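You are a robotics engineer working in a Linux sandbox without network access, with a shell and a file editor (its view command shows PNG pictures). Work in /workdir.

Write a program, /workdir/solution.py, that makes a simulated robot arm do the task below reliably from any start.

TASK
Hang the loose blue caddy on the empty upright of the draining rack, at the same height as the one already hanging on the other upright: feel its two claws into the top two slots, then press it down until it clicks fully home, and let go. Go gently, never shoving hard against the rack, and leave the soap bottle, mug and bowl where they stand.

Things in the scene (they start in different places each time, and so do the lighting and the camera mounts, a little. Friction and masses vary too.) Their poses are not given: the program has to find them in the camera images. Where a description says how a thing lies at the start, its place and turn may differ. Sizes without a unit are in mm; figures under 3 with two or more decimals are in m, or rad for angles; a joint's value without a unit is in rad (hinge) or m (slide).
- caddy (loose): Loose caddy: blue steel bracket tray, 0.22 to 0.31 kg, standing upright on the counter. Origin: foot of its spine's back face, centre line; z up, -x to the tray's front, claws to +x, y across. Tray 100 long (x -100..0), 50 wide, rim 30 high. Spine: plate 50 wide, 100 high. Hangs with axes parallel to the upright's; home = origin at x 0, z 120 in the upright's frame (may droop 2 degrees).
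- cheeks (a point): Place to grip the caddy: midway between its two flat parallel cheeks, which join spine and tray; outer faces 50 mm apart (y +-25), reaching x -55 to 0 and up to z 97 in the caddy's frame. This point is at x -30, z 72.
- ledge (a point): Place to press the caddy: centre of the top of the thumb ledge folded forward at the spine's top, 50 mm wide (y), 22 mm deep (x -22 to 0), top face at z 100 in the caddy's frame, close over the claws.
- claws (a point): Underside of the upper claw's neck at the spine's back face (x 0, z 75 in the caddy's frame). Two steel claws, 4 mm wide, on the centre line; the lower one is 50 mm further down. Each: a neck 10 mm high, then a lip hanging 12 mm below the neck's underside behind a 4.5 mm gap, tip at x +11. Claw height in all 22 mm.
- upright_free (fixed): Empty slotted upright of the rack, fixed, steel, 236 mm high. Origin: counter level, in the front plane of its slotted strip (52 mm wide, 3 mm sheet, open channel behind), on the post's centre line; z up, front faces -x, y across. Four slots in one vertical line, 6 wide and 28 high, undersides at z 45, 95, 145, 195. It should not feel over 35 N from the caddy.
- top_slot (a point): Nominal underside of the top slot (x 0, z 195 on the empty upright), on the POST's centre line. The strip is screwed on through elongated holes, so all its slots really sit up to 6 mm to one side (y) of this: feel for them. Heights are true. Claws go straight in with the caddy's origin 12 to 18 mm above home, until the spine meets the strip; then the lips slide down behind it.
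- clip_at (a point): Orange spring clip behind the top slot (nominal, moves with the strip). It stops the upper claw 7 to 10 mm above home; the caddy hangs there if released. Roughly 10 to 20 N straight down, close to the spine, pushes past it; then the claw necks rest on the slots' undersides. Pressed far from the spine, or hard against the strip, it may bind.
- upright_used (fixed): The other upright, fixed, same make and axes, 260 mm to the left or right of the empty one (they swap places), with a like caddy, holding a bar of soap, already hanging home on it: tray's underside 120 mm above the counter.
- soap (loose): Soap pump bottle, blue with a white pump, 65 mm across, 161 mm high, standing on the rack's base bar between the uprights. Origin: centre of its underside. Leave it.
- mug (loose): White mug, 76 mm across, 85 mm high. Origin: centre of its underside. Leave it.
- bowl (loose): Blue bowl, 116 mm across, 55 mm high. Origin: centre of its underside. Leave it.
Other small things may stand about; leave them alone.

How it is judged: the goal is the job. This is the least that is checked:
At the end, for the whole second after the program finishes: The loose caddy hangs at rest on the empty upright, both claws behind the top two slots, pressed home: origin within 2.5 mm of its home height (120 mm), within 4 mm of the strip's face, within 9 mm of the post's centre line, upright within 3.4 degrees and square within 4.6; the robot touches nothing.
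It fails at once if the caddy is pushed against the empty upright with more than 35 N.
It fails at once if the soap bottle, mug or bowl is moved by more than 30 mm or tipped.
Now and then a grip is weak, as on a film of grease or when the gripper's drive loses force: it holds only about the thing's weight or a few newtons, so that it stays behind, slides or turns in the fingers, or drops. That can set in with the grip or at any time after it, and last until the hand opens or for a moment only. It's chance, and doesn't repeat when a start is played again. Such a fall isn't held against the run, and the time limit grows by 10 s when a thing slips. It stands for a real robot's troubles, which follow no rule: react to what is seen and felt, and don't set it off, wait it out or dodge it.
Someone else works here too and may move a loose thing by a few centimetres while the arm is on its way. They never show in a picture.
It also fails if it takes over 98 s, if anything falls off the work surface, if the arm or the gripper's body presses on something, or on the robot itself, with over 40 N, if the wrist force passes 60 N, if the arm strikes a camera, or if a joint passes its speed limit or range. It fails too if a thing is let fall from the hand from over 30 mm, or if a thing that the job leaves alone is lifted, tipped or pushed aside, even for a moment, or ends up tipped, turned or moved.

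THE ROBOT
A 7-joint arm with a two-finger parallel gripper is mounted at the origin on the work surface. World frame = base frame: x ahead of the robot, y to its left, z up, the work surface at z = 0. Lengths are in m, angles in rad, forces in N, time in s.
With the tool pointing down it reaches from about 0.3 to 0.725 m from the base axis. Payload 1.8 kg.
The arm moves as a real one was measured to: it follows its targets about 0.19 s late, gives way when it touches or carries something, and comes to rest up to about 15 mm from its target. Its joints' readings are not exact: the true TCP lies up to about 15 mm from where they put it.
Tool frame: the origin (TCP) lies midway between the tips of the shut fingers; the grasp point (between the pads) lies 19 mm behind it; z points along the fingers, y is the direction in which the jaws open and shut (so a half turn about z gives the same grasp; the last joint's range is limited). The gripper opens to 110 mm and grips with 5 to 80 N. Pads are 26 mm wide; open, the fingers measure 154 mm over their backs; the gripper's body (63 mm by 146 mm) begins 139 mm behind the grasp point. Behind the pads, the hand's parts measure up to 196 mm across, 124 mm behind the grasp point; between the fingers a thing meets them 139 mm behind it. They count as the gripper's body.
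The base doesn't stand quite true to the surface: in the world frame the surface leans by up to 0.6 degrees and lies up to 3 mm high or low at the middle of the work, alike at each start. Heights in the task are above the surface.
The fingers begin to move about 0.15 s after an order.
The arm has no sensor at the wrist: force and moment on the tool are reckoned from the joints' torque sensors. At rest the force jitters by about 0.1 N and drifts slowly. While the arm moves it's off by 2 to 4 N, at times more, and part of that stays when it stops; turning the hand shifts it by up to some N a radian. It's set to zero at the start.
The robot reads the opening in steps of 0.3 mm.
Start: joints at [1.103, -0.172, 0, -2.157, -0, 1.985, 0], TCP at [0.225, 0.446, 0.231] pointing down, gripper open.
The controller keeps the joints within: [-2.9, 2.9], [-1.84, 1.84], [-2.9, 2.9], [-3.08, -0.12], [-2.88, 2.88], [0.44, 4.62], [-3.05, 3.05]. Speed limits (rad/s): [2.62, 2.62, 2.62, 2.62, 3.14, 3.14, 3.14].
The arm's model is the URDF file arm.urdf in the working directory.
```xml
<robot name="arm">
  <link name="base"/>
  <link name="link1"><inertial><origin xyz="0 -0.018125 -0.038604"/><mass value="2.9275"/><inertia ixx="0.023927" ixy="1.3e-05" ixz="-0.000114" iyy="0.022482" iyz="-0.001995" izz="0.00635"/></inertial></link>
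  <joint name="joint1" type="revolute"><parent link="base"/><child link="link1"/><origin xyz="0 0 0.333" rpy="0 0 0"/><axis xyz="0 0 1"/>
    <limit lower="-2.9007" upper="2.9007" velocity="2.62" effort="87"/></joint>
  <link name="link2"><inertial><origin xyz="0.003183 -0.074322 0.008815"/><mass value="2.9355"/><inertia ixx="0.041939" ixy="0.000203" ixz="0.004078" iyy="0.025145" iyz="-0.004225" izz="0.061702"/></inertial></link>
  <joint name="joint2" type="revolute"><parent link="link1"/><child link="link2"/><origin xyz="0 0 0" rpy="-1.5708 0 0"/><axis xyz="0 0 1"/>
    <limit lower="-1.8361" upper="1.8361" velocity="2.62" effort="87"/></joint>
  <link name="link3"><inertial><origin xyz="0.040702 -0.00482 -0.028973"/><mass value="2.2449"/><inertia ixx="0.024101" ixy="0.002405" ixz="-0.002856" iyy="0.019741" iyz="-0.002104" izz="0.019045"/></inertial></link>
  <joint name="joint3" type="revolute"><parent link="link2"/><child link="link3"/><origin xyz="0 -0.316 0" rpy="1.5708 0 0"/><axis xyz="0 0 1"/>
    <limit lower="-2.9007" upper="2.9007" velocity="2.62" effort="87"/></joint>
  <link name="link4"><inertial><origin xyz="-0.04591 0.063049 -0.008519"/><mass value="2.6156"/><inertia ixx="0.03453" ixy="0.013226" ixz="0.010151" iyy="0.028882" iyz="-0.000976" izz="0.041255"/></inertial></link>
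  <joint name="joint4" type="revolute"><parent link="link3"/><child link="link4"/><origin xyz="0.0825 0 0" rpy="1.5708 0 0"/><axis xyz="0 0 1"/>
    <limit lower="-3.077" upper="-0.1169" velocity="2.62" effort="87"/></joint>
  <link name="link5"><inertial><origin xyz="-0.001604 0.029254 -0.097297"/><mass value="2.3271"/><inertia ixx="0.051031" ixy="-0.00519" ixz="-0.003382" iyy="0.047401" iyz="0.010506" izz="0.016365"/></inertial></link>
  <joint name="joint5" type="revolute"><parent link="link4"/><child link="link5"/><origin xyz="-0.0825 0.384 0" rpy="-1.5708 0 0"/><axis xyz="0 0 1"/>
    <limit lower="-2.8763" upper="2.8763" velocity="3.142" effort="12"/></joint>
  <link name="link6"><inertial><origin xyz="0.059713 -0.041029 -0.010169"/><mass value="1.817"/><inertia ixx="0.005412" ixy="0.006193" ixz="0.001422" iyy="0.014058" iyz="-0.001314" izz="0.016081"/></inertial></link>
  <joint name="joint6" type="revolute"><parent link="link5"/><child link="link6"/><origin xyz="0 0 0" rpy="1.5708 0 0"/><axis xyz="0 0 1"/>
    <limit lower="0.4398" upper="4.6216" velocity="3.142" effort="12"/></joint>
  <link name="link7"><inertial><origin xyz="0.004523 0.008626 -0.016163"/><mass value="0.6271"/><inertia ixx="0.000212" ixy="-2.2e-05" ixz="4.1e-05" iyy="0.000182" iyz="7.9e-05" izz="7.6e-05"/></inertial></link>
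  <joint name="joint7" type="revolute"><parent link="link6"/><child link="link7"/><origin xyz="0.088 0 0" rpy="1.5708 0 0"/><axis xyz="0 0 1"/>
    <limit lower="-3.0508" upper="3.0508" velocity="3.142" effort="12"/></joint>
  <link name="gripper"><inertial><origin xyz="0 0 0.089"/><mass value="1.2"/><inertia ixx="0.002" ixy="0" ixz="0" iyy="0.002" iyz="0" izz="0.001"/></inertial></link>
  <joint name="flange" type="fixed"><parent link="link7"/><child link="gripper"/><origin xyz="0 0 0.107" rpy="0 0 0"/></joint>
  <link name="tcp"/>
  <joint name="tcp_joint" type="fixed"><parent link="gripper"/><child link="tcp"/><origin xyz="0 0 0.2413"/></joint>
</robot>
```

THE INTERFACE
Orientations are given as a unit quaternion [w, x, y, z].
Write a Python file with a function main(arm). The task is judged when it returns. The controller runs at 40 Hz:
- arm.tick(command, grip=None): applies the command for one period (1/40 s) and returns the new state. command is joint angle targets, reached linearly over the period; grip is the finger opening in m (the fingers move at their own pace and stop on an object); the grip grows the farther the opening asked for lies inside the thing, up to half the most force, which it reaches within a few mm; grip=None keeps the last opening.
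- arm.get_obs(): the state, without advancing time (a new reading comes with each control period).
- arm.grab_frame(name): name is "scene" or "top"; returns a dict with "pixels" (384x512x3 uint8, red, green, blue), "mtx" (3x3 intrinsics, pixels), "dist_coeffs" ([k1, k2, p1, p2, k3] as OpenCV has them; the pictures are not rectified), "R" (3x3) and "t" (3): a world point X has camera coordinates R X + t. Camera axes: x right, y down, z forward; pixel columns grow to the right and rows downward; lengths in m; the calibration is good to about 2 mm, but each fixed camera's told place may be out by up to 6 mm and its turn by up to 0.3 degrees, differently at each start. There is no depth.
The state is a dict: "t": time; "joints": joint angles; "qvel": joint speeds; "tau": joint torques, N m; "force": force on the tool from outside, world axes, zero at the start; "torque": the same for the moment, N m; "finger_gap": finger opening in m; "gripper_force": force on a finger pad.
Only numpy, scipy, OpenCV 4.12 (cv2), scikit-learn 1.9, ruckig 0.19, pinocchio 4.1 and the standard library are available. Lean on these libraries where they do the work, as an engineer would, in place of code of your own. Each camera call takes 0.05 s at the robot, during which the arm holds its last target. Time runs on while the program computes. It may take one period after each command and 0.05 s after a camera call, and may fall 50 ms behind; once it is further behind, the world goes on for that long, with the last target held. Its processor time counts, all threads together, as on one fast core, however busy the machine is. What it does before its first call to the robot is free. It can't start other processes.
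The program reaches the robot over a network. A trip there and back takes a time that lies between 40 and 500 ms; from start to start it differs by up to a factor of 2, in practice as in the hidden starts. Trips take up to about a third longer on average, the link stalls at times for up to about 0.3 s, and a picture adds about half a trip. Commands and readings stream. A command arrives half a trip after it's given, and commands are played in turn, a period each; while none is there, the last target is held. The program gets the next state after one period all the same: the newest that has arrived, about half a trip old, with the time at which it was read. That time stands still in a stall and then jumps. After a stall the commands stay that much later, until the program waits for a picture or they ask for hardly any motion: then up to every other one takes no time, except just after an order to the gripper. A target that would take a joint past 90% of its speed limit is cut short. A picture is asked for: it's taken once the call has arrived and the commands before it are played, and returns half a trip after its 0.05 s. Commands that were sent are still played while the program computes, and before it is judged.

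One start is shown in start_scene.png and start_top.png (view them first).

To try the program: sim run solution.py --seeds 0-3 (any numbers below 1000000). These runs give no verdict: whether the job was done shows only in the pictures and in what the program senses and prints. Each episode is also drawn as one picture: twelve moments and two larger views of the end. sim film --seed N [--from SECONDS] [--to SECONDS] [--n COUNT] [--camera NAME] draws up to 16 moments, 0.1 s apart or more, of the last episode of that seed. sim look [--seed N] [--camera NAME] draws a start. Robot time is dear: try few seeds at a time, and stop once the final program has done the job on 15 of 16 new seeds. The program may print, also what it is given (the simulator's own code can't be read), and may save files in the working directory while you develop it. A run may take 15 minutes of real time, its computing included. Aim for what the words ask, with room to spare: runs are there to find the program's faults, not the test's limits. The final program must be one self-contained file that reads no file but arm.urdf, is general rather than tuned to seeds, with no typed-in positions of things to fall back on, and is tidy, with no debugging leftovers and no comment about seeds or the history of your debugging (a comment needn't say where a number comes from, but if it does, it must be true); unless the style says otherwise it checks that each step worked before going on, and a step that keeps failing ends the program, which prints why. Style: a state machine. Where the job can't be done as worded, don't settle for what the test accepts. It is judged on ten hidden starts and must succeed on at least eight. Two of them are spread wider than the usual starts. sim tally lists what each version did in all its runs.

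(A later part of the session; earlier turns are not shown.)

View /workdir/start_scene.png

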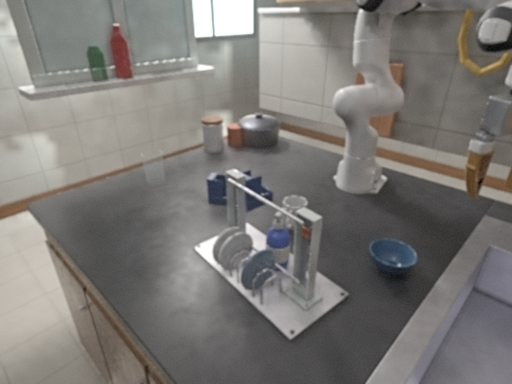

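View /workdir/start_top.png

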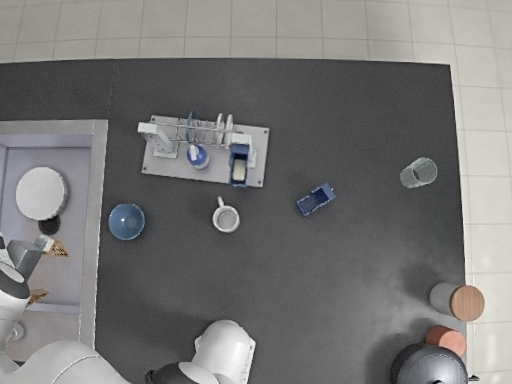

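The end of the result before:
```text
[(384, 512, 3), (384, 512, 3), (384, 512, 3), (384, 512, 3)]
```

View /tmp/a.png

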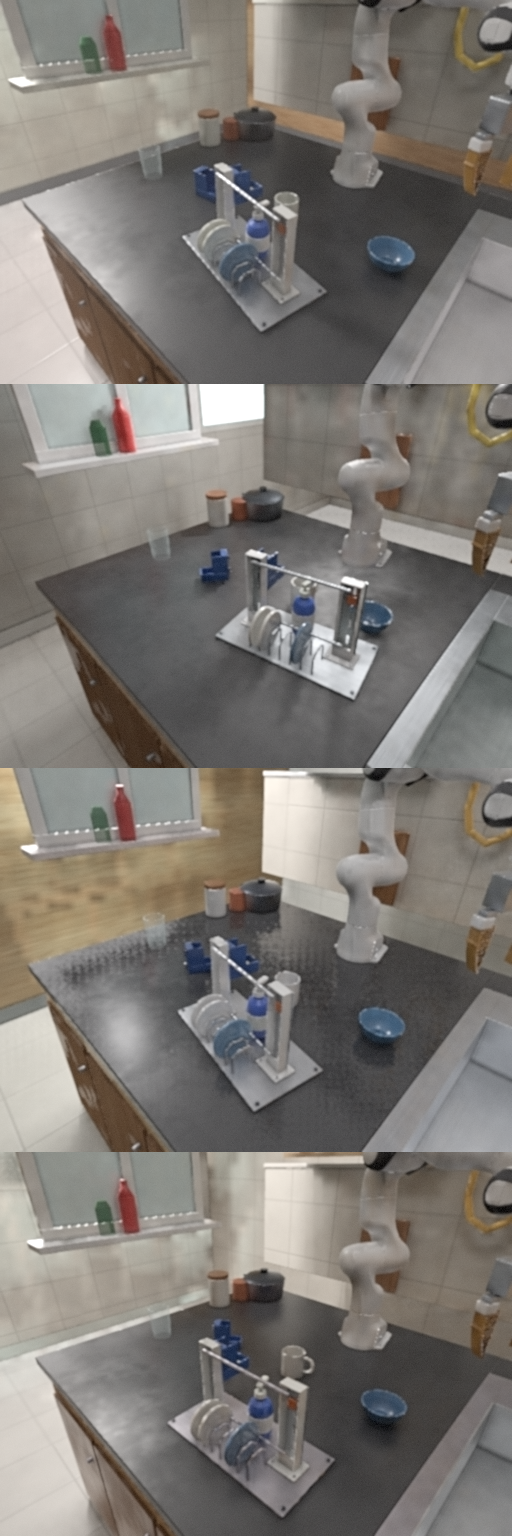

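```bash
cd /workdir; for s in $(seq 0 15); do sim look --seed $s --camera top >/dev/null; done; python -c "
import cv2,numpy as np
ims=[cv2.imread(f'pics/look_{i}.png') for i in range(5,21)]
cv2.imwrite('/tmp/a.png',np.vstack([np.hstack(ims[i*4:i*4+4]) for i in range(4)]))"
```

View /tmp/a.png

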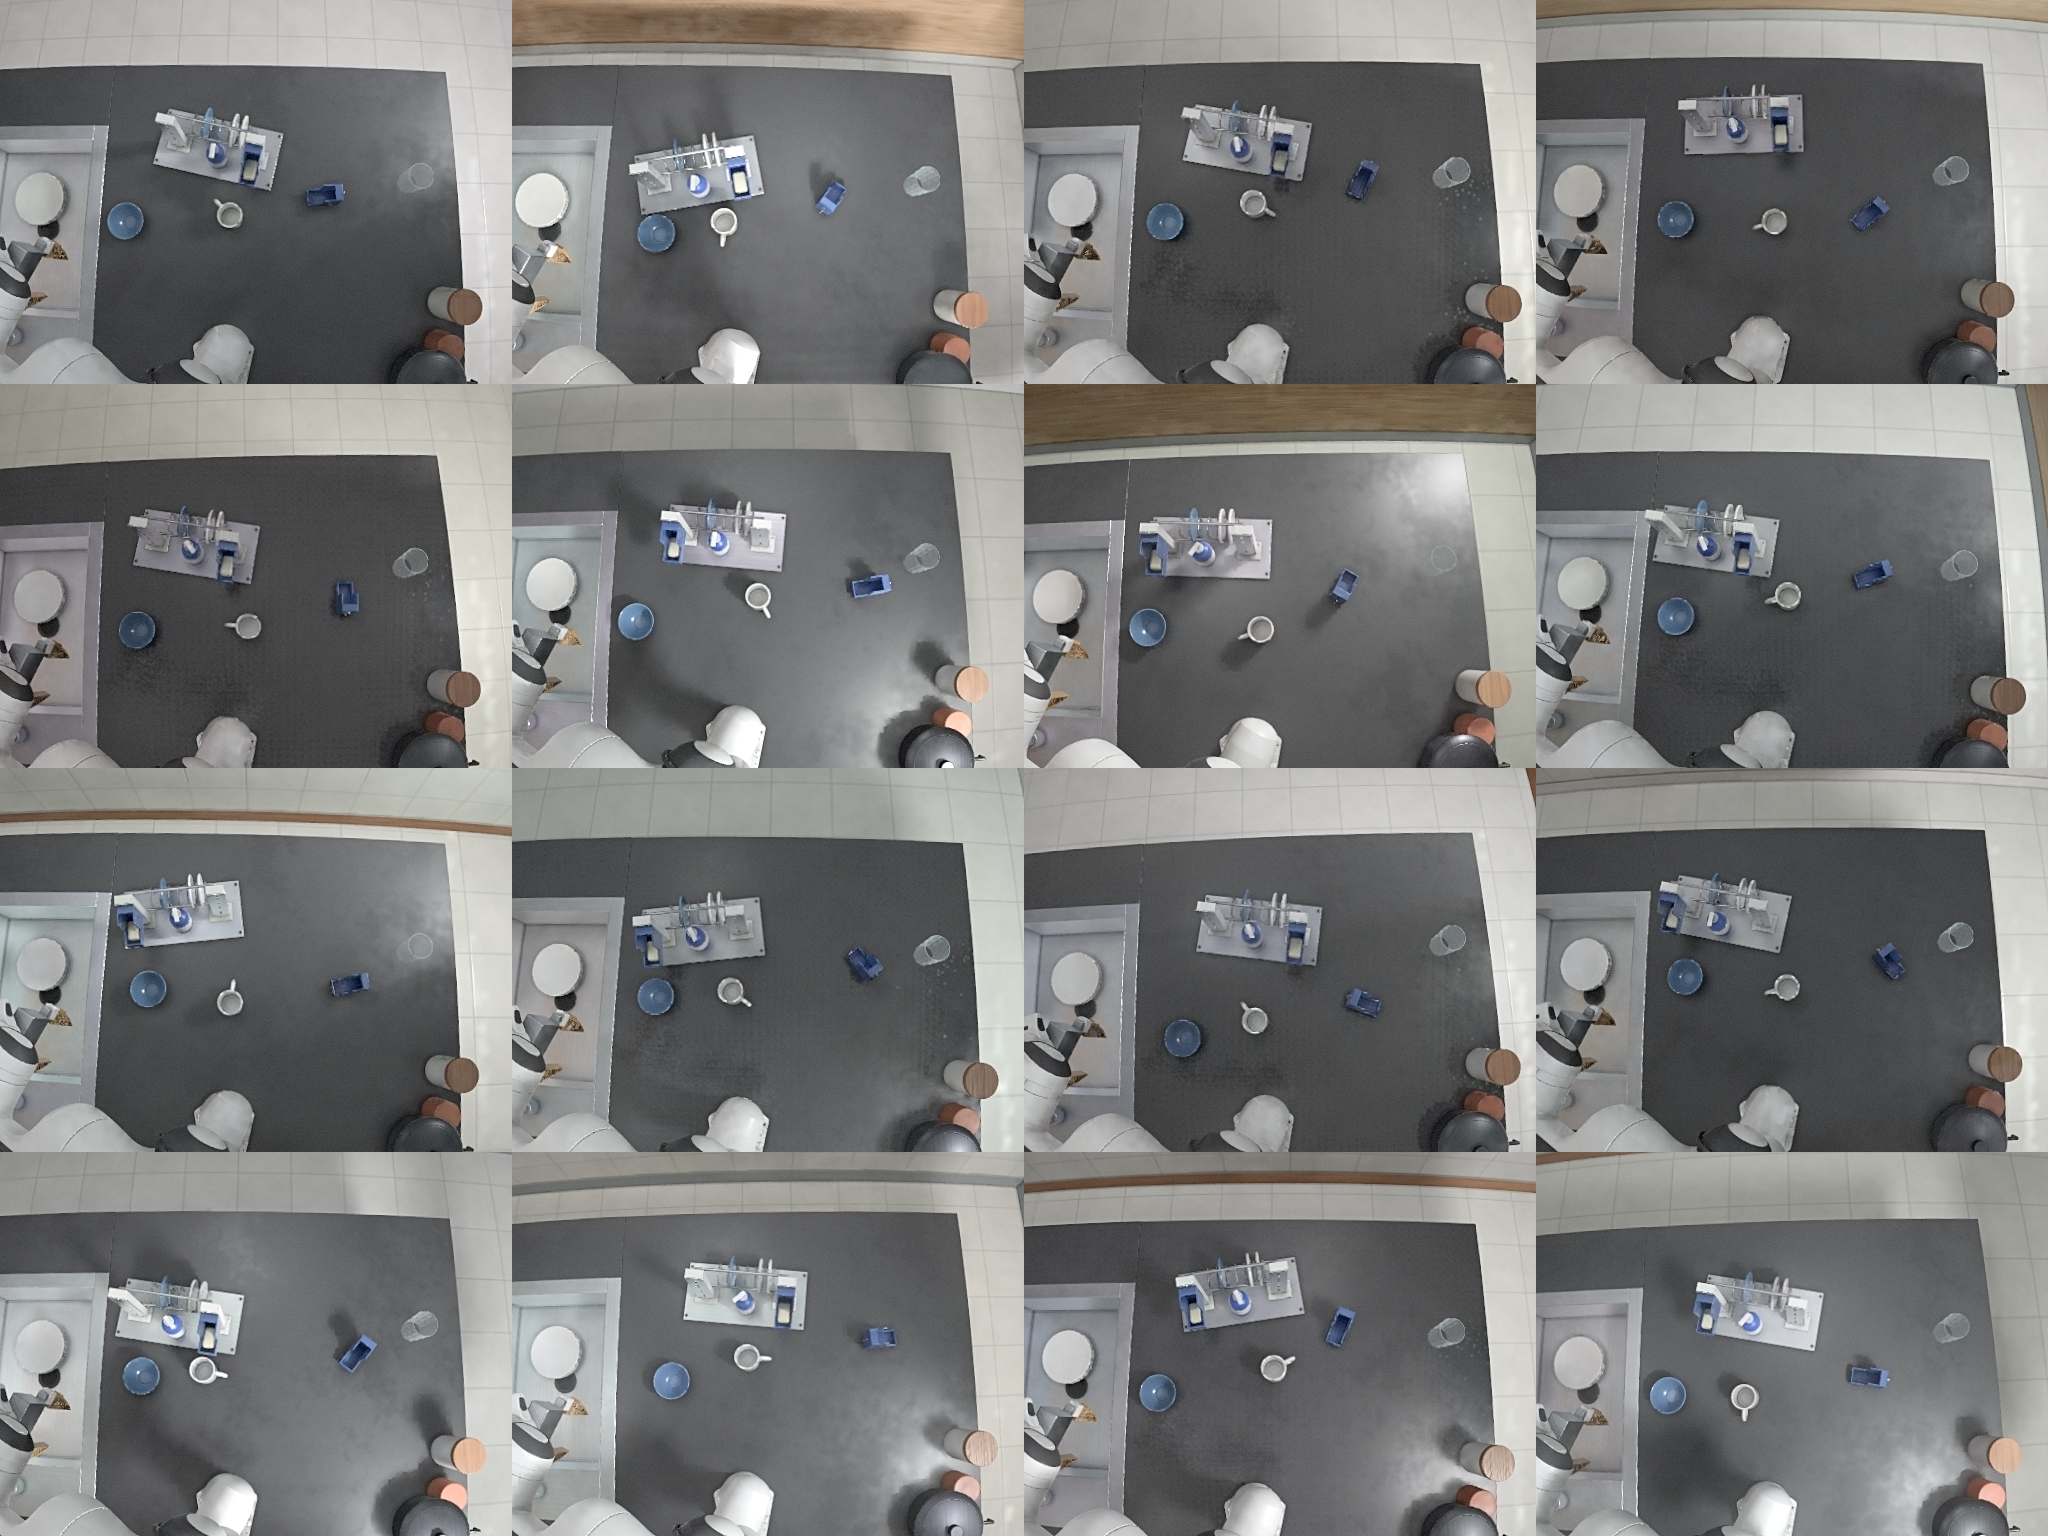

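```bash
cd /workdir; mkdir -p dev data; cat > dev/cap.py <<'E'
import pickle,os,numpy as np
def main(arm):
    s=arm.get_obs(); out={'top':[], 'scene':[]}; ts=[s['t']]
    for i in range(2):
        for n in out:
            out[n].append(arm.grab_frame(n)); ts.append(arm.get_obs()['t'])
    k=0
    print(np.round(ts,3))
    name='data/cap_%08d.pkl'%(int(abs(out['top'][0]['t'][0])*1e8)%10**8)
    pickle.dump(out,open(name,'wb')); print(name)
E
time sim run dev/cap.py --seeds 0-11; ls data; python -c "
import pickle,glob,numpy as np
np.set_printoptions(precision=4,suppress=True)
for f in sorted(glob.glob('data/cap*'))[:3]:
  d=pickle.load(open(f,'rb'))
  for n in d:
    c=d[n][0];print(n,c['mtx'].ravel(),c['dist_coeffs'],-np.array(c['R']).T@c['t'],c['R'][2],(c['pixels'].astype(float)-d[n][1]['pixels']).std())
"
```

```text
seed 0: ran (1.92 s)
  peaks (forces smoothed over 0.04 s; joint_speed as a share of its limit): {'wrist_N': 0.05, 'joint_speed': 0.0}
  printed:
    [0.    0.108 0.267 0.45  0.592]
    data/cap_10098733.pkl
seed 1: ran (1.9 s)
  peaks (forces smoothed over 0.04 s; joint_speed as a share of its limit): {'wrist_N': 0.05, 'joint_speed': 0.0}
  printed:
    [0.    0.125 0.275 0.417 0.575]
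    data/cap_11406817.pkl
seed 2: ran (1.99 s)
  peaks (forces smoothed over 0.04 s; joint_speed as a share of its limit): {'wrist_N': 0.05, 'joint_speed': 0.0}
  printed:
    [0.    0.217 0.367 0.517 0.658]
    data/cap_06702489.pkl
seed 3: ran (1.84 s)
  peaks (forces smoothed over 0.04 s; joint_speed as a share of its limit): {'wrist_N': 0.05, 'joint_speed': 0.0}
  printed:
    [0.    0.108 0.242 0.367 0.508]
    data/cap_10572027.pkl
seed 4: ran (2.0 s)
  peaks (forces smoothed over 0.04 s; joint_speed as a share of its limit): {'wrist_N': 0.05, 'joint_speed': 0.0}
  printed:
    [0.    0.133 0.308 0.492 0.667]
    data/cap_09087056.pkl
seed 5: ran (2.19 s)
  peaks (forces smoothed over 0.04 s; joint_speed as a share of its limit): {'wrist_N': 0.05, 'joint_speed': 0.0}
  printed:
    [0.    0.117 0.483 0.658 0.85 ]
    data/cap_10194420.pkl
seed 6: ran (1.88 s)
  peaks (forces smoothed over 0.04 s; joint_speed as a share of its limit): {'wrist_N': 0.05, 'joint_speed': 0.0}
  printed:
    [0.    0.117 0.267 0.417 0.55 ]
    data/cap_09386773.pkl
seed 7: ran (1.87 s)
  peaks (forces smoothed over 0.04 s; joint_speed as a share of its limit): {'wrist_N': 0.05, 'joint_speed': 0.0}
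  printed:
    [0.    0.117 0.25  0.392 0.542]
    data/cap_08941267.pkl
seed 8: ran (2.09 s)
  peaks (forces smoothed over 0.04 s; joint_speed as a share of its limit): {'wrist_N': 0.05, 'joint_speed': 0.0}
  printed:
    [0.    0.158 0.358 0.55  0.733]
    data/cap_10339777.pkl
seed 9: ran (1.89 s)
  peaks (forces smoothed over 0.04 s; joint_speed as a share of its limit): {'wrist_N': 0.05, 'joint_speed': 0.0}
  printed:
    [0.    0.117 0.267 0.417 0.558]
    data/cap_08864995.pkl
seed 10: ran (1.9 s)
  peaks (forces smoothed over 0.04 s; joint_speed as a share of its limit): {'wrist_N': 0.05, 'joint_speed': 0.0}
  printed:
    [0.    0.117 0.267 0.425 0.567]
    data/cap_04980816.pkl
seed 11: ran (1.99 s)
  peaks (forces smoothed over 0.04 s; joint_speed as a share of its limit): {'wrist_N': 0.05, 'joint_speed': 0.0}
  printed:
    [0.    0.125 0.308 0.458 0.658]
    data/cap_07798265.pkl
12 run
cap_04980816.pkl
cap_06702489.pkl
cap_07798265.pkl
cap_08864995.pkl
cap_08941267.pkl
cap_09087056.pkl
cap_09386773.pkl
cap_10098733.pkl
cap_10194420.pkl
cap_10339777.pkl
cap_10572027.pkl
cap_11406817.pkl
top [393.0262   0.     255.9527   0.     393.0262 187.0779   0.       0.
   1.    ] [-0.1262  0.      0.      0.      0.    ] [ 0.268  -0.1129  1.2741] [ 0.189   0.037  -0.9813] 2.9200873011127157
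scene [334.8962   0.     252.0631   0.     334.8962 186.5544   0.       0.
   1.    ] [0.0294 0.     0.     0.     0.    ] [1.1529 0.5236 0.6213] [-0.6319 -0.6138 -0.4732] 2.1982505534412664
top [393.0262   0.     255.9527   0.     393.0262 187.0779   0.       0.
   1.    ] [-0.1262  0.      0.      0.      0.    ] [ 0.2695 -0.1137  1.2545] [ 0.1837  0.0374 -0.9823] 3.058317946471803
scene [334.8962   0.     252.0631   0.     334.8962 186.5544   0.       0.
   1.    ] [0.0294 0.     0.     0.     0.    ] [1.1146 0.5365 0.6383] [-0.6201 -0.6142 -0.4881] 2.2050721419464816
top [393.0262   0.     255.9527   0.     393.0262 187.0779   0.       0.
   1.    ] [-0.1262  0.      0.      0.      0.    ] [ 0.285  -0.1058  1.2897] [ 0.1519  0.0207 -0.9882] 3.1705987554980934
scene [334.8962   0.     252.0631   0.     334.8962 186.5544   0.       0.
   1.    ] [0.0294 0.     0.     0.     0.    ] [1.1236 0.5256 0.653 ] [-0.6163 -0.5988 -0.5114] 2.211807869697141

real	0m20.267s
user	0m0.040s
sys	0m0.016s
```

```bash
cd /workdir; python - <<'E'
import os
names="10098733 11406817 06702489 10572027 09087056 10194420 09386773 08941267 10339777 08864995 04980816 07798265".split()
for i,n in enumerate(names): os.rename(f'data/cap_{n}.pkl',f'data/s{i}.pkl')
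E
cat > dev/v0.py <<'E'
import pickle,numpy as np,cv2
np.set_printoptions(precision=4,suppress=True,linewidth=160)
class Cam:
    def __init__(s,fr):
        f=fr[0]; s.img=np.mean([x['pixels'] for x in fr],0).astype(np.float32); s.K=np.array(f['mtx']);s.d=np.array(f['dist_coeffs']);s.R=np.array(f['R']);s.t=np.array(f['t']); s.pos=-s.R.T@s.t
    def proj(s,P):
        c=P@s.R.T+s.t; u=c[...,:2]/c[...,2:]; r=(u**2).sum(-1,keepdims=True)
        return u*(1+s.d[0]*r)*s.K[0,0]+s.K[:2,2]
    def ray(s,uv):
        u=cv2.undistortPoints(np.array(uv,float).reshape(-1,1,2),s.K,s.d).reshape(-1,2)
        return np.c_[u,np.ones(len(u))]@s.R
    def hit(s,uv,z):
        r=s.ray(uv); return s.pos+r*((z-s.pos[2])/r[:,2:])
def load(i):
    d=pickle.load(open(f'/workdir/data/s{i}.pkl','rb')); return Cam(d['top']),Cam(d['scene'])
def crop(c,P,h=70,k=7):
    u=c.proj(np.array(P)).astype(int); x,y=max(u[0]-h,0),max(u[1]-h,0)
    im=c.img[y:y+2*h,x:x+2*h,::-1]
    return cv2.resize(im,(2*h*k,2*h*k),interpolation=cv2.INTER_CUBIC).clip(0,255).astype(np.uint8),(x,y)
E
python - <<'E'
import sys; sys.path.insert(0,'dev')
from v0 import *
rows=[]
for i in (1,5):
    t,s=load(i)
    a,o=crop(t,[.64,.1,.1],75,6); b,o2=crop(s,[.64,.1,.1],90,5); print(o,o2)
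    rows.append(np.hstack([a,b]))
cv2.imwrite('/tmp/a.png',np.vstack(rows))
from v0 import *
rows=[]
for i,(ut,us) in {1:((320,196),(215,183)),6:((320,202),(215,183)),4:((346,214),(215,183)),9:((352,196),(215,183))}.items():
    t,s=load(i); P=t.hit([ut],.05)[0]; print(P)
    rows.append(np.vstack([crop(t,P,30,8)[0],crop(s,P,30,8)[0]]))
cv2.imwrite('/tmp/b.png',np.hstack(rows))
E
```

View /tmp/a.png

View /tmp/b.png

```text
(np.int64(114), np.int64(64)) (np.int64(180), np.int64(151))
(np.int64(115), np.int64(64)) (np.int64(182), np.int64(161))
[ 0.4788 -0.3066  0.05  ]
[ 0.4649 -0.3037  0.05  ]
[ 0.4206 -0.3869  0.05  ]
[ 0.4931 -0.3845  0.05  ]
```

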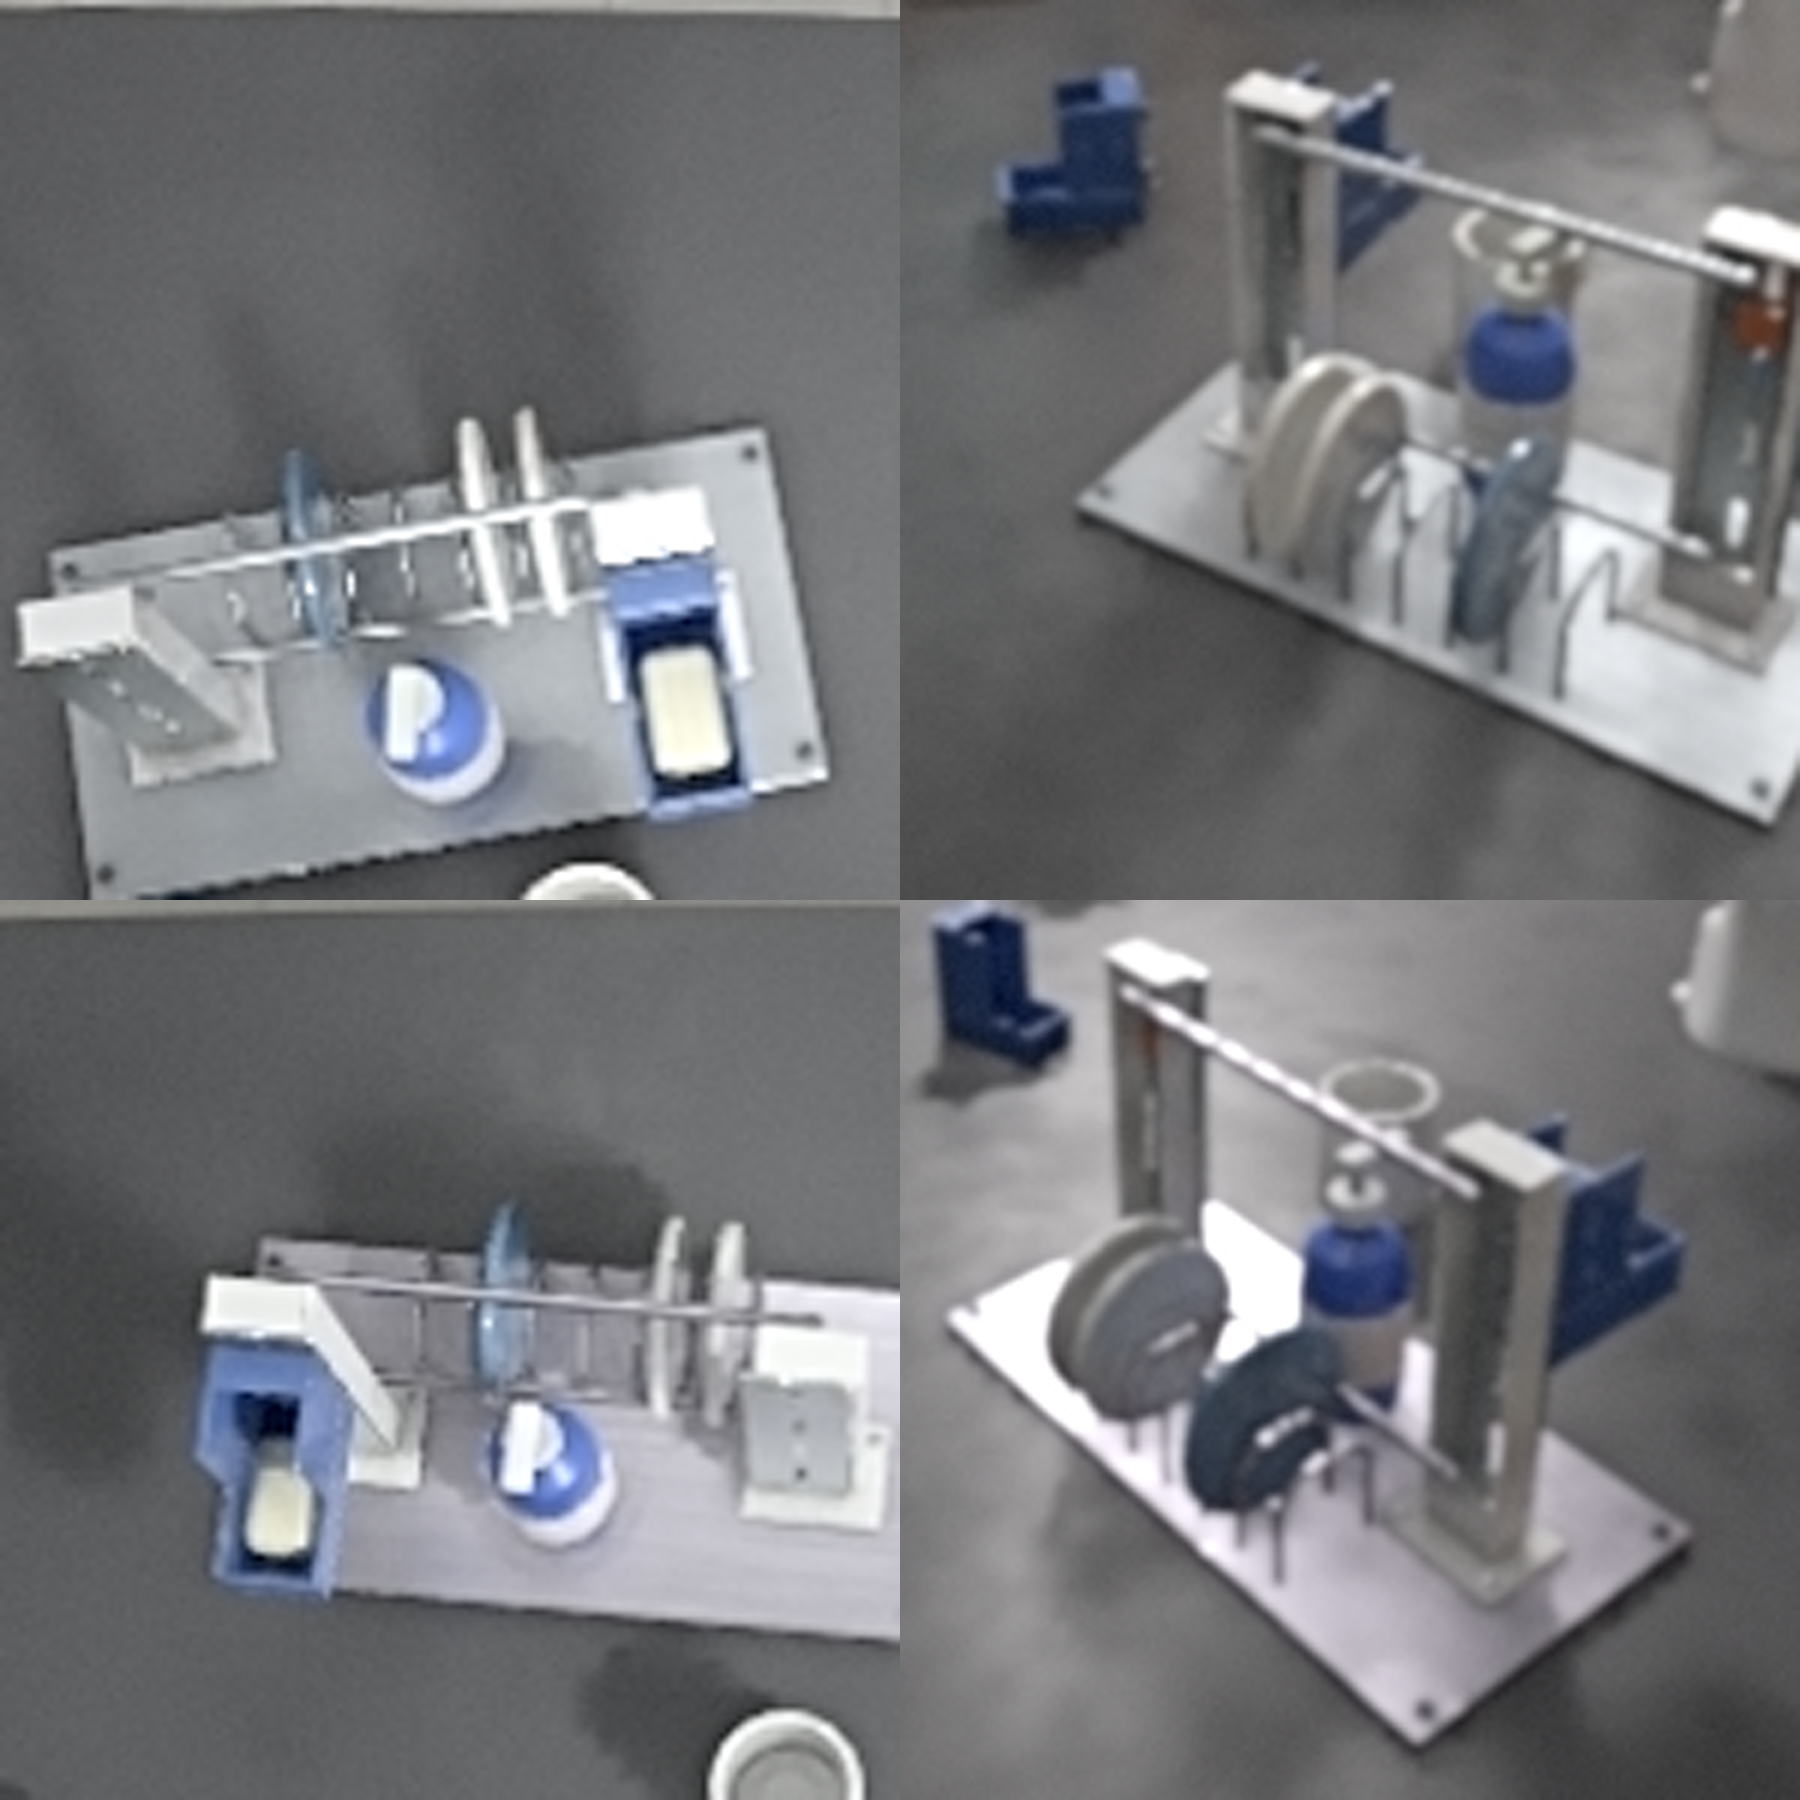

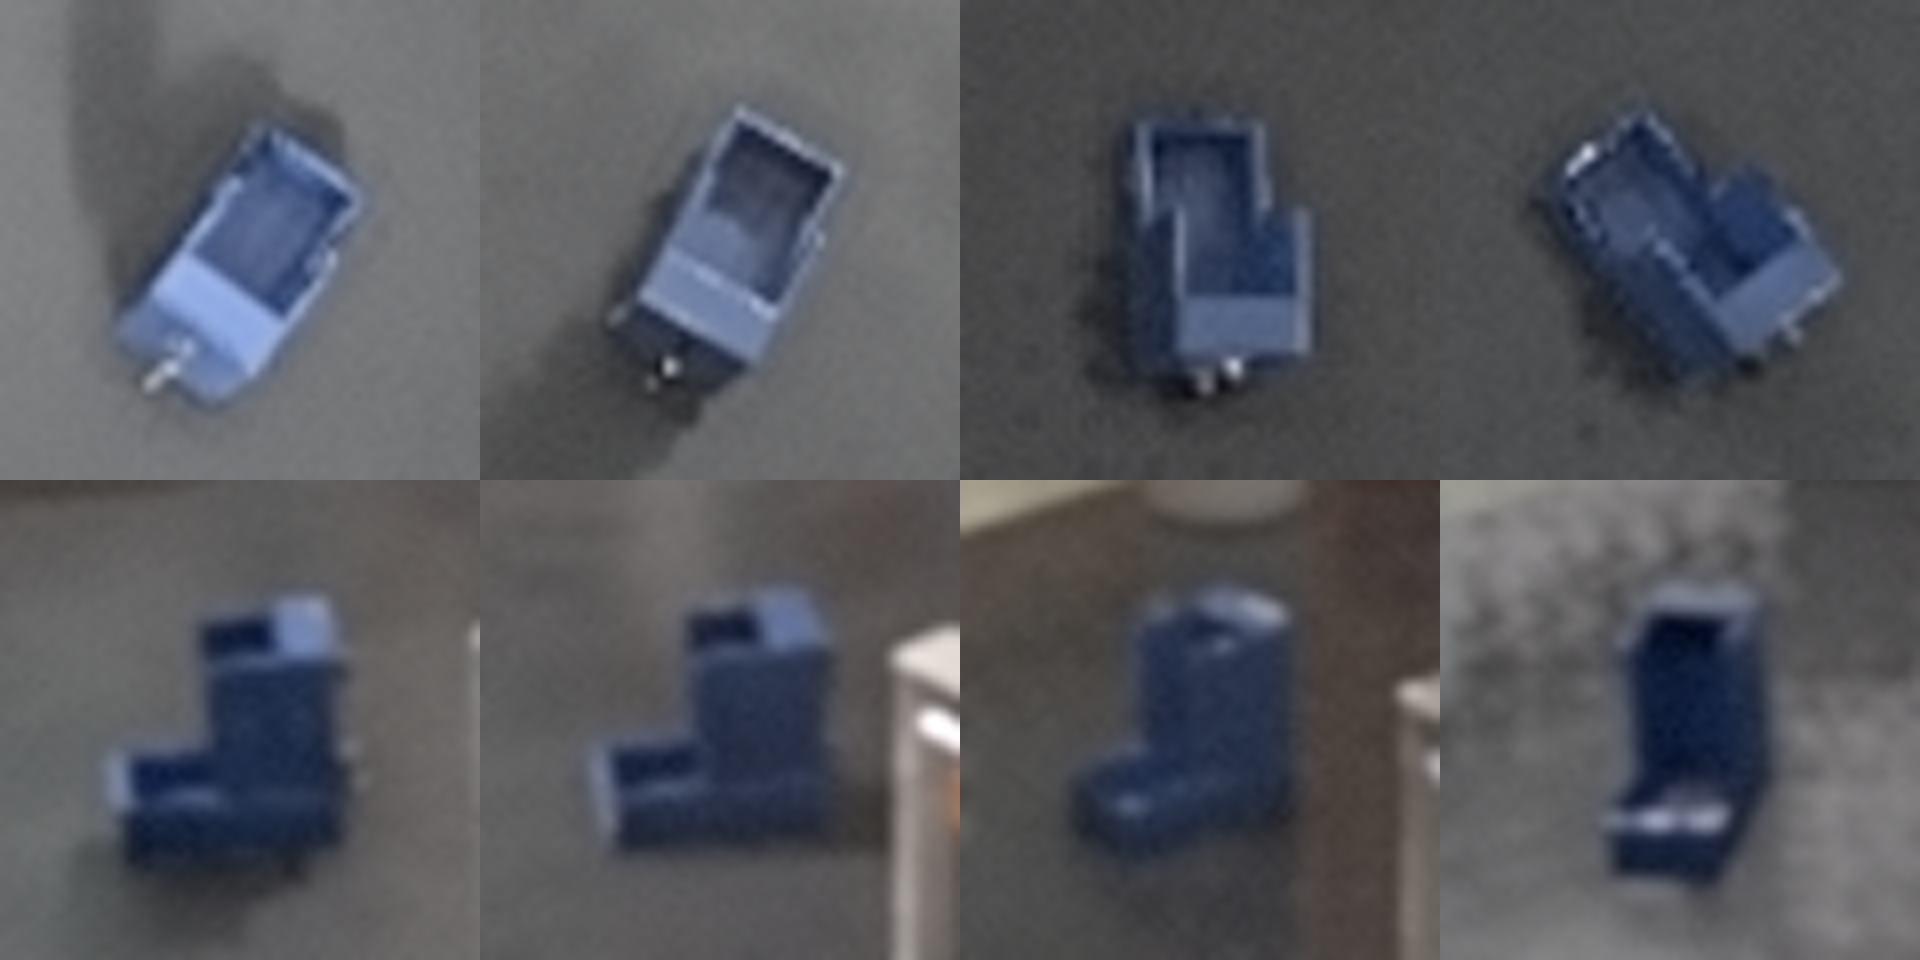

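```bash
cd /workdir; cat > dev/v1.py <<'E'
from v0 import *
def rz(a): c,s=np.cos(a),np.sin(a); return np.array([[c,-s,0],[s,c,0],[0,0,1]])
if __name__=='__main__':
  t,s=load(1)
  px=lambda p:(np.array(p)+.5)/6-.5+[114,64]
  C=t.hit(px([(50,550),(765,428),(828,775)]),.005); print(C,np.linalg.norm(np.diff(C,axis=0),axis=1))
  y=(C[0]-C[1]);y/=np.linalg.norm(y); a=np.arctan2(-y[0],y[1]); ctr=(C[0]+C[2])/2; ctr[2]=0
  print((t.hit(px([(18,603),(130,587),(138,635),(25,660),(590,505),(700,487),(712,545),(600,562)]),.236)-ctr)@rz(a))
  print((t.hit(px([(70,570),(750,453),(803,750),(105,875)]),.006)-ctr)@rz(a))
  print((t.hit(px([(132,785),(275,760),(265,660)]),.012)-ctr)@rz(a))
E
cd dev; python v1.py
```

```text
[[ 0.6118  0.3394  0.005 ]
 [ 0.6881 -0.0548  0.005 ]
 [ 0.4934 -0.0929  0.005 ]] [0.4015 0.1983]
[[ 0.0005  0.1529  0.236 ]
 [-0.0012  0.1016  0.236 ]
 [-0.0238  0.1005  0.236 ]
 [-0.0262  0.1525  0.236 ]
 [ 0.0003 -0.108   0.236 ]
 [ 0.     -0.158   0.236 ]
 [-0.0275 -0.1588  0.236 ]
 [-0.0267 -0.1083  0.236 ]]
[[ 0.0854  0.1908  0.006 ]
 [ 0.086  -0.1899  0.006 ]
 [-0.0836 -0.1901  0.006 ]
 [-0.0863  0.191   0.006 ]]
[[-0.0414  0.1689  0.012 ]
 [-0.0412  0.0904  0.012 ]
 [ 0.0143  0.0887  0.012 ]]
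```

```bash
cd /workdir/dev; cat > v2.py <<'E'
from v1 import *
from scipy.optimize import least_squares
from scipy.ndimage import map_coordinates
import time
def samp(img,uv): return map_coordinates(img,[uv[...,1],uv[...,0]],order=1,mode='nearest')
def rect(x0,x1,y0,y1,z,step):
    C=np.array([[x0,y0,z],[x1,y0,z],[x1,y1,z],[x0,y1,z]]);P=[];N=[];I=[]
    for i in range(4):
        a,b=C[i],C[(i+1)%4];L=np.linalg.norm(b-a);n=max(2,int(L/step));d=(b-a)/L
        for f in (np.arange(n)+1)/(n+1): P.append(a+f*(b-a));N.append([d[1],-d[0],0]);I.append(i)
    return np.array(P),np.array(N),np.array(I)
def coarse(t):
    g=np.log(t.img.mean(2)+10); res=.005
    xs=np.arange(.15,1.0,res);ys=np.arange(-.7,.7,res)
    G=np.stack(np.meshgrid(xs,ys,[.005],indexing='ij'),-1)[:,:,0]
    o=cv2.GaussianBlur(samp(g,t.proj(G)),(0,0),1)
    gx=cv2.Sobel(o,-1,0,1)/8;gy=cv2.Sobel(o,-1,1,0)/8; m=np.hypot(gx,gy)+.04;gx/=m;gy/=m
    P,N,_=rect(-.1,.1,-.2,.2,0,.004);best=(-1,)
    for a in np.radians(np.arange(-60,61,2.5)):
        ij=np.round(P@rz(a).T/res).astype(int)+46;n=N@rz(a).T;sc=0
        for k,gg in enumerate((gx,gy)):
            K=np.zeros((93,93),np.float32);np.add.at(K,(ij[:,0],ij[:,1]),-n[:,k]/len(P));sc=sc+cv2.filter2D(gg,-1,K)
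        i,j=np.unravel_index(sc.argmax(),sc.shape)
        if sc[i,j]>best[0]:best=(sc[i,j],xs[i],ys[j],a)
    return best
def edges(c,W,Nw,rng):
    g=c.img.mean(2);u=c.proj(W);T=np.cross(Nw,[0,0,1]);tt=c.proj(W+.001*T)-u;n=np.c_[tt[:,1],-tt[:,0]];n/=np.linalg.norm(n,axis=1,keepdims=True)
    n*=np.sign(((c.proj(W+.001*Nw)-u)*n).sum(1))[:,None]
    s=np.arange(-rng,rng+.01,.125);U=u[:,None]+s[:,None]*n[:,None]
    d=samp(g,U-.7*n[:,None])-samp(g,U+.7*n[:,None]);k=d.argmax(1)
    return u+s[k][:,None]*n,n,d.max(1)*(k>0)*(k<len(s)-1)
def fit(c,p,P,N,rngs=(3,2)):
    for r in rngs:
        f=lambda p:P@rz(p[2]).T+[p[0],p[1],0]
        u,n,w=edges(c,f(p),N@rz(p[2]).T,r);ok=w>12
        p=least_squares(lambda p:((c.proj(f(p))-u)*n).sum(1)[ok],p,loss='cauchy',f_scale=.3,x_scale=[.003,.003,.01]).x
    return p
if __name__=='__main__':
  P,N,I=rect(-.1,.1,-.2,.2,.005,.006);out=[];ps=[]
  for i in range(12):
    t,s=load(i);t0=time.time();b=coarse(t);p=fit(t,np.array(b[1:]),P,N);ps.append(p)
    def off(c,p,P,N,I):
        W=P@rz(p[2]).T+[p[0],p[1],0];Nw=N@rz(p[2]).T;u,n,w=edges(c,W,Nw,2.5);d=((c.hit(u,P[0,2])-W)*Nw).sum(1)*1000
        return np.round([np.median(d[(I==k)&(w>12)]) if ((I==k)&(w>12)).any() else np.nan for k in range(4)],1)
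    ps_=fit(s,p,P,N,(5,3,2))
    print(i,round(b[0],2),p,np.round((ps_-p)*[1e3,1e3,57.3],1),off(t,p,P,N,I),[off(t,p,*rect(-.027,0,y-.026,y+.026,.236,.004)) for y in(.13,-.13)])
    G=np.stack(np.meshgrid(np.arange(.06,-.14,-.001),np.arange(.2,-.2,-.001),[.236],indexing='ij'),-1)[:,:,0]@rz(p[2]).T+[p[0],p[1],0]
    uv=t.proj(G).astype(np.float32);im=cv2.remap(t.img,uv[...,0],uv[...,1],cv2.INTER_CUBIC)[...,::-1].clip(0,255).astype(np.uint8).copy()
    im=cv2.resize(im[:130],None,fx=2,fy=2)
    for y in(70,330): cv2.rectangle(im,(2*(y-26),120),(2*(y+26),174),(0,0,255),1)
    out.append(im)
  np.save('/tmp/ps.npy',ps)
  cv2.imwrite('/tmp/a.png',np.vstack([np.hstack(out[2*k:2*k+2]) for k in range(6)]))
E
python v2.py
```

View /tmp/a.png

```text
0 0.72 [ 0.6408  0.0321 -0.2195] [-5.8 -4.3  0.9] [0.4 0.4 3.5 0.4] [array([-0.4,  3.7,  0.9, -2.2]), array([ 2.8,  2.9, -2.4, -1.1])]
1 0.72 [0.5515 0.123  0.1938] [ 5.9 -8.4  0.7] [0.4 0.4 0.4 0.4] [array([ 2.5,  1.4, -2.7,  0.2]), array([ 2.9,  2.1, -3.3,  0.3])]
2 0.73 [ 0.6592  0.0435 -0.1846] [-10.4   0.    0.5] [0.4 0.9 3.5 0.8] [array([-1.4,  3.3,  1.1, -1.8]), array([ 1.9,  2. , -3.4, -1.2])]
3 0.76 [0.6992 0.0694 0.0309] [-2.5  2.2  0.5] [ 0.4 -0.5  2.2 -0.4] [array([-0.7,  3.2,  0.9, -1.5]), array([ 2.1,  3.9, -1.8, -2.2])]
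4 0.72 [ 0.6184  0.0929 -0.1909] [-0.8 -5.9  0.9] [ 0.4 -0.   0.4 -0. ] [array([ 1.3,  3.1, -2. , -1.8]), array([ 2.4,  1.4, -3.5, -0.9])]
5 0.6 [ 0.6202  0.0413 -0.0988] [-3.2 -7.8  0.8] [ 0.  -0.   0.4 -0.2] [array([-3.6,  2.6, -2.2, -2.7]), array([ 2.4,  1.1, -2.3, -2.5])]
6 0.64 [ 0.6139  0.1226 -0.054 ] [ 0.  -3.6  0.7] [-0.4  0.4 -4.3  0.4] [array([-1.1,  2.2,  0.9,  0.9]), array([ 2.4,  1.1, -3.4, -1.6])]
7 0.65 [ 0.6188  0.1847 -0.1224] [-11.6   2.9   0.3] [0.4 0.4 2.3 0.4] [array([ 0.2,  1.1, -0.2, -2. ]), array([2.1, 0.9, 3.1, 0. ])]
8 0.6 [0.6474 0.1601 0.126 ] [-1.7  1.4  0.1] [ 0.  -0.5  3.9 -0.4] [array([ 3.8,  3. ,  1.5, -0.7]), array([ 1.6,  1.1, -1.4, -1.7])]
9 0.64 [0.6041 0.1416 0.1176] [-13.3  -2.9   0.5] [-0.   0.4  4.3  0.8] [array([-1.4,  1.8, -0.2, -1.1]), array([ 0.7,  1.3, -2.9, -0.7])]
10 0.74 [ 0.6046  0.0029 -0.1585] [ 1.1 -1.   0.5] [ 0.8 -0.   0.9 -0. ] [array([ 2.5,  3.1, -1.8, -2.5]), array([ 1.5,  3.2, -2.7, -1.9])]
11 0.71 [ 0.6295  0.139  -0.2076] [ 0.7 -3.9  0.3] [0.  0.4 1.4 0.4] [array([-1.1,  3. ,  0.2, -1.6]), array([ 0. ,  2.5,  4.9, -2.1])]
```

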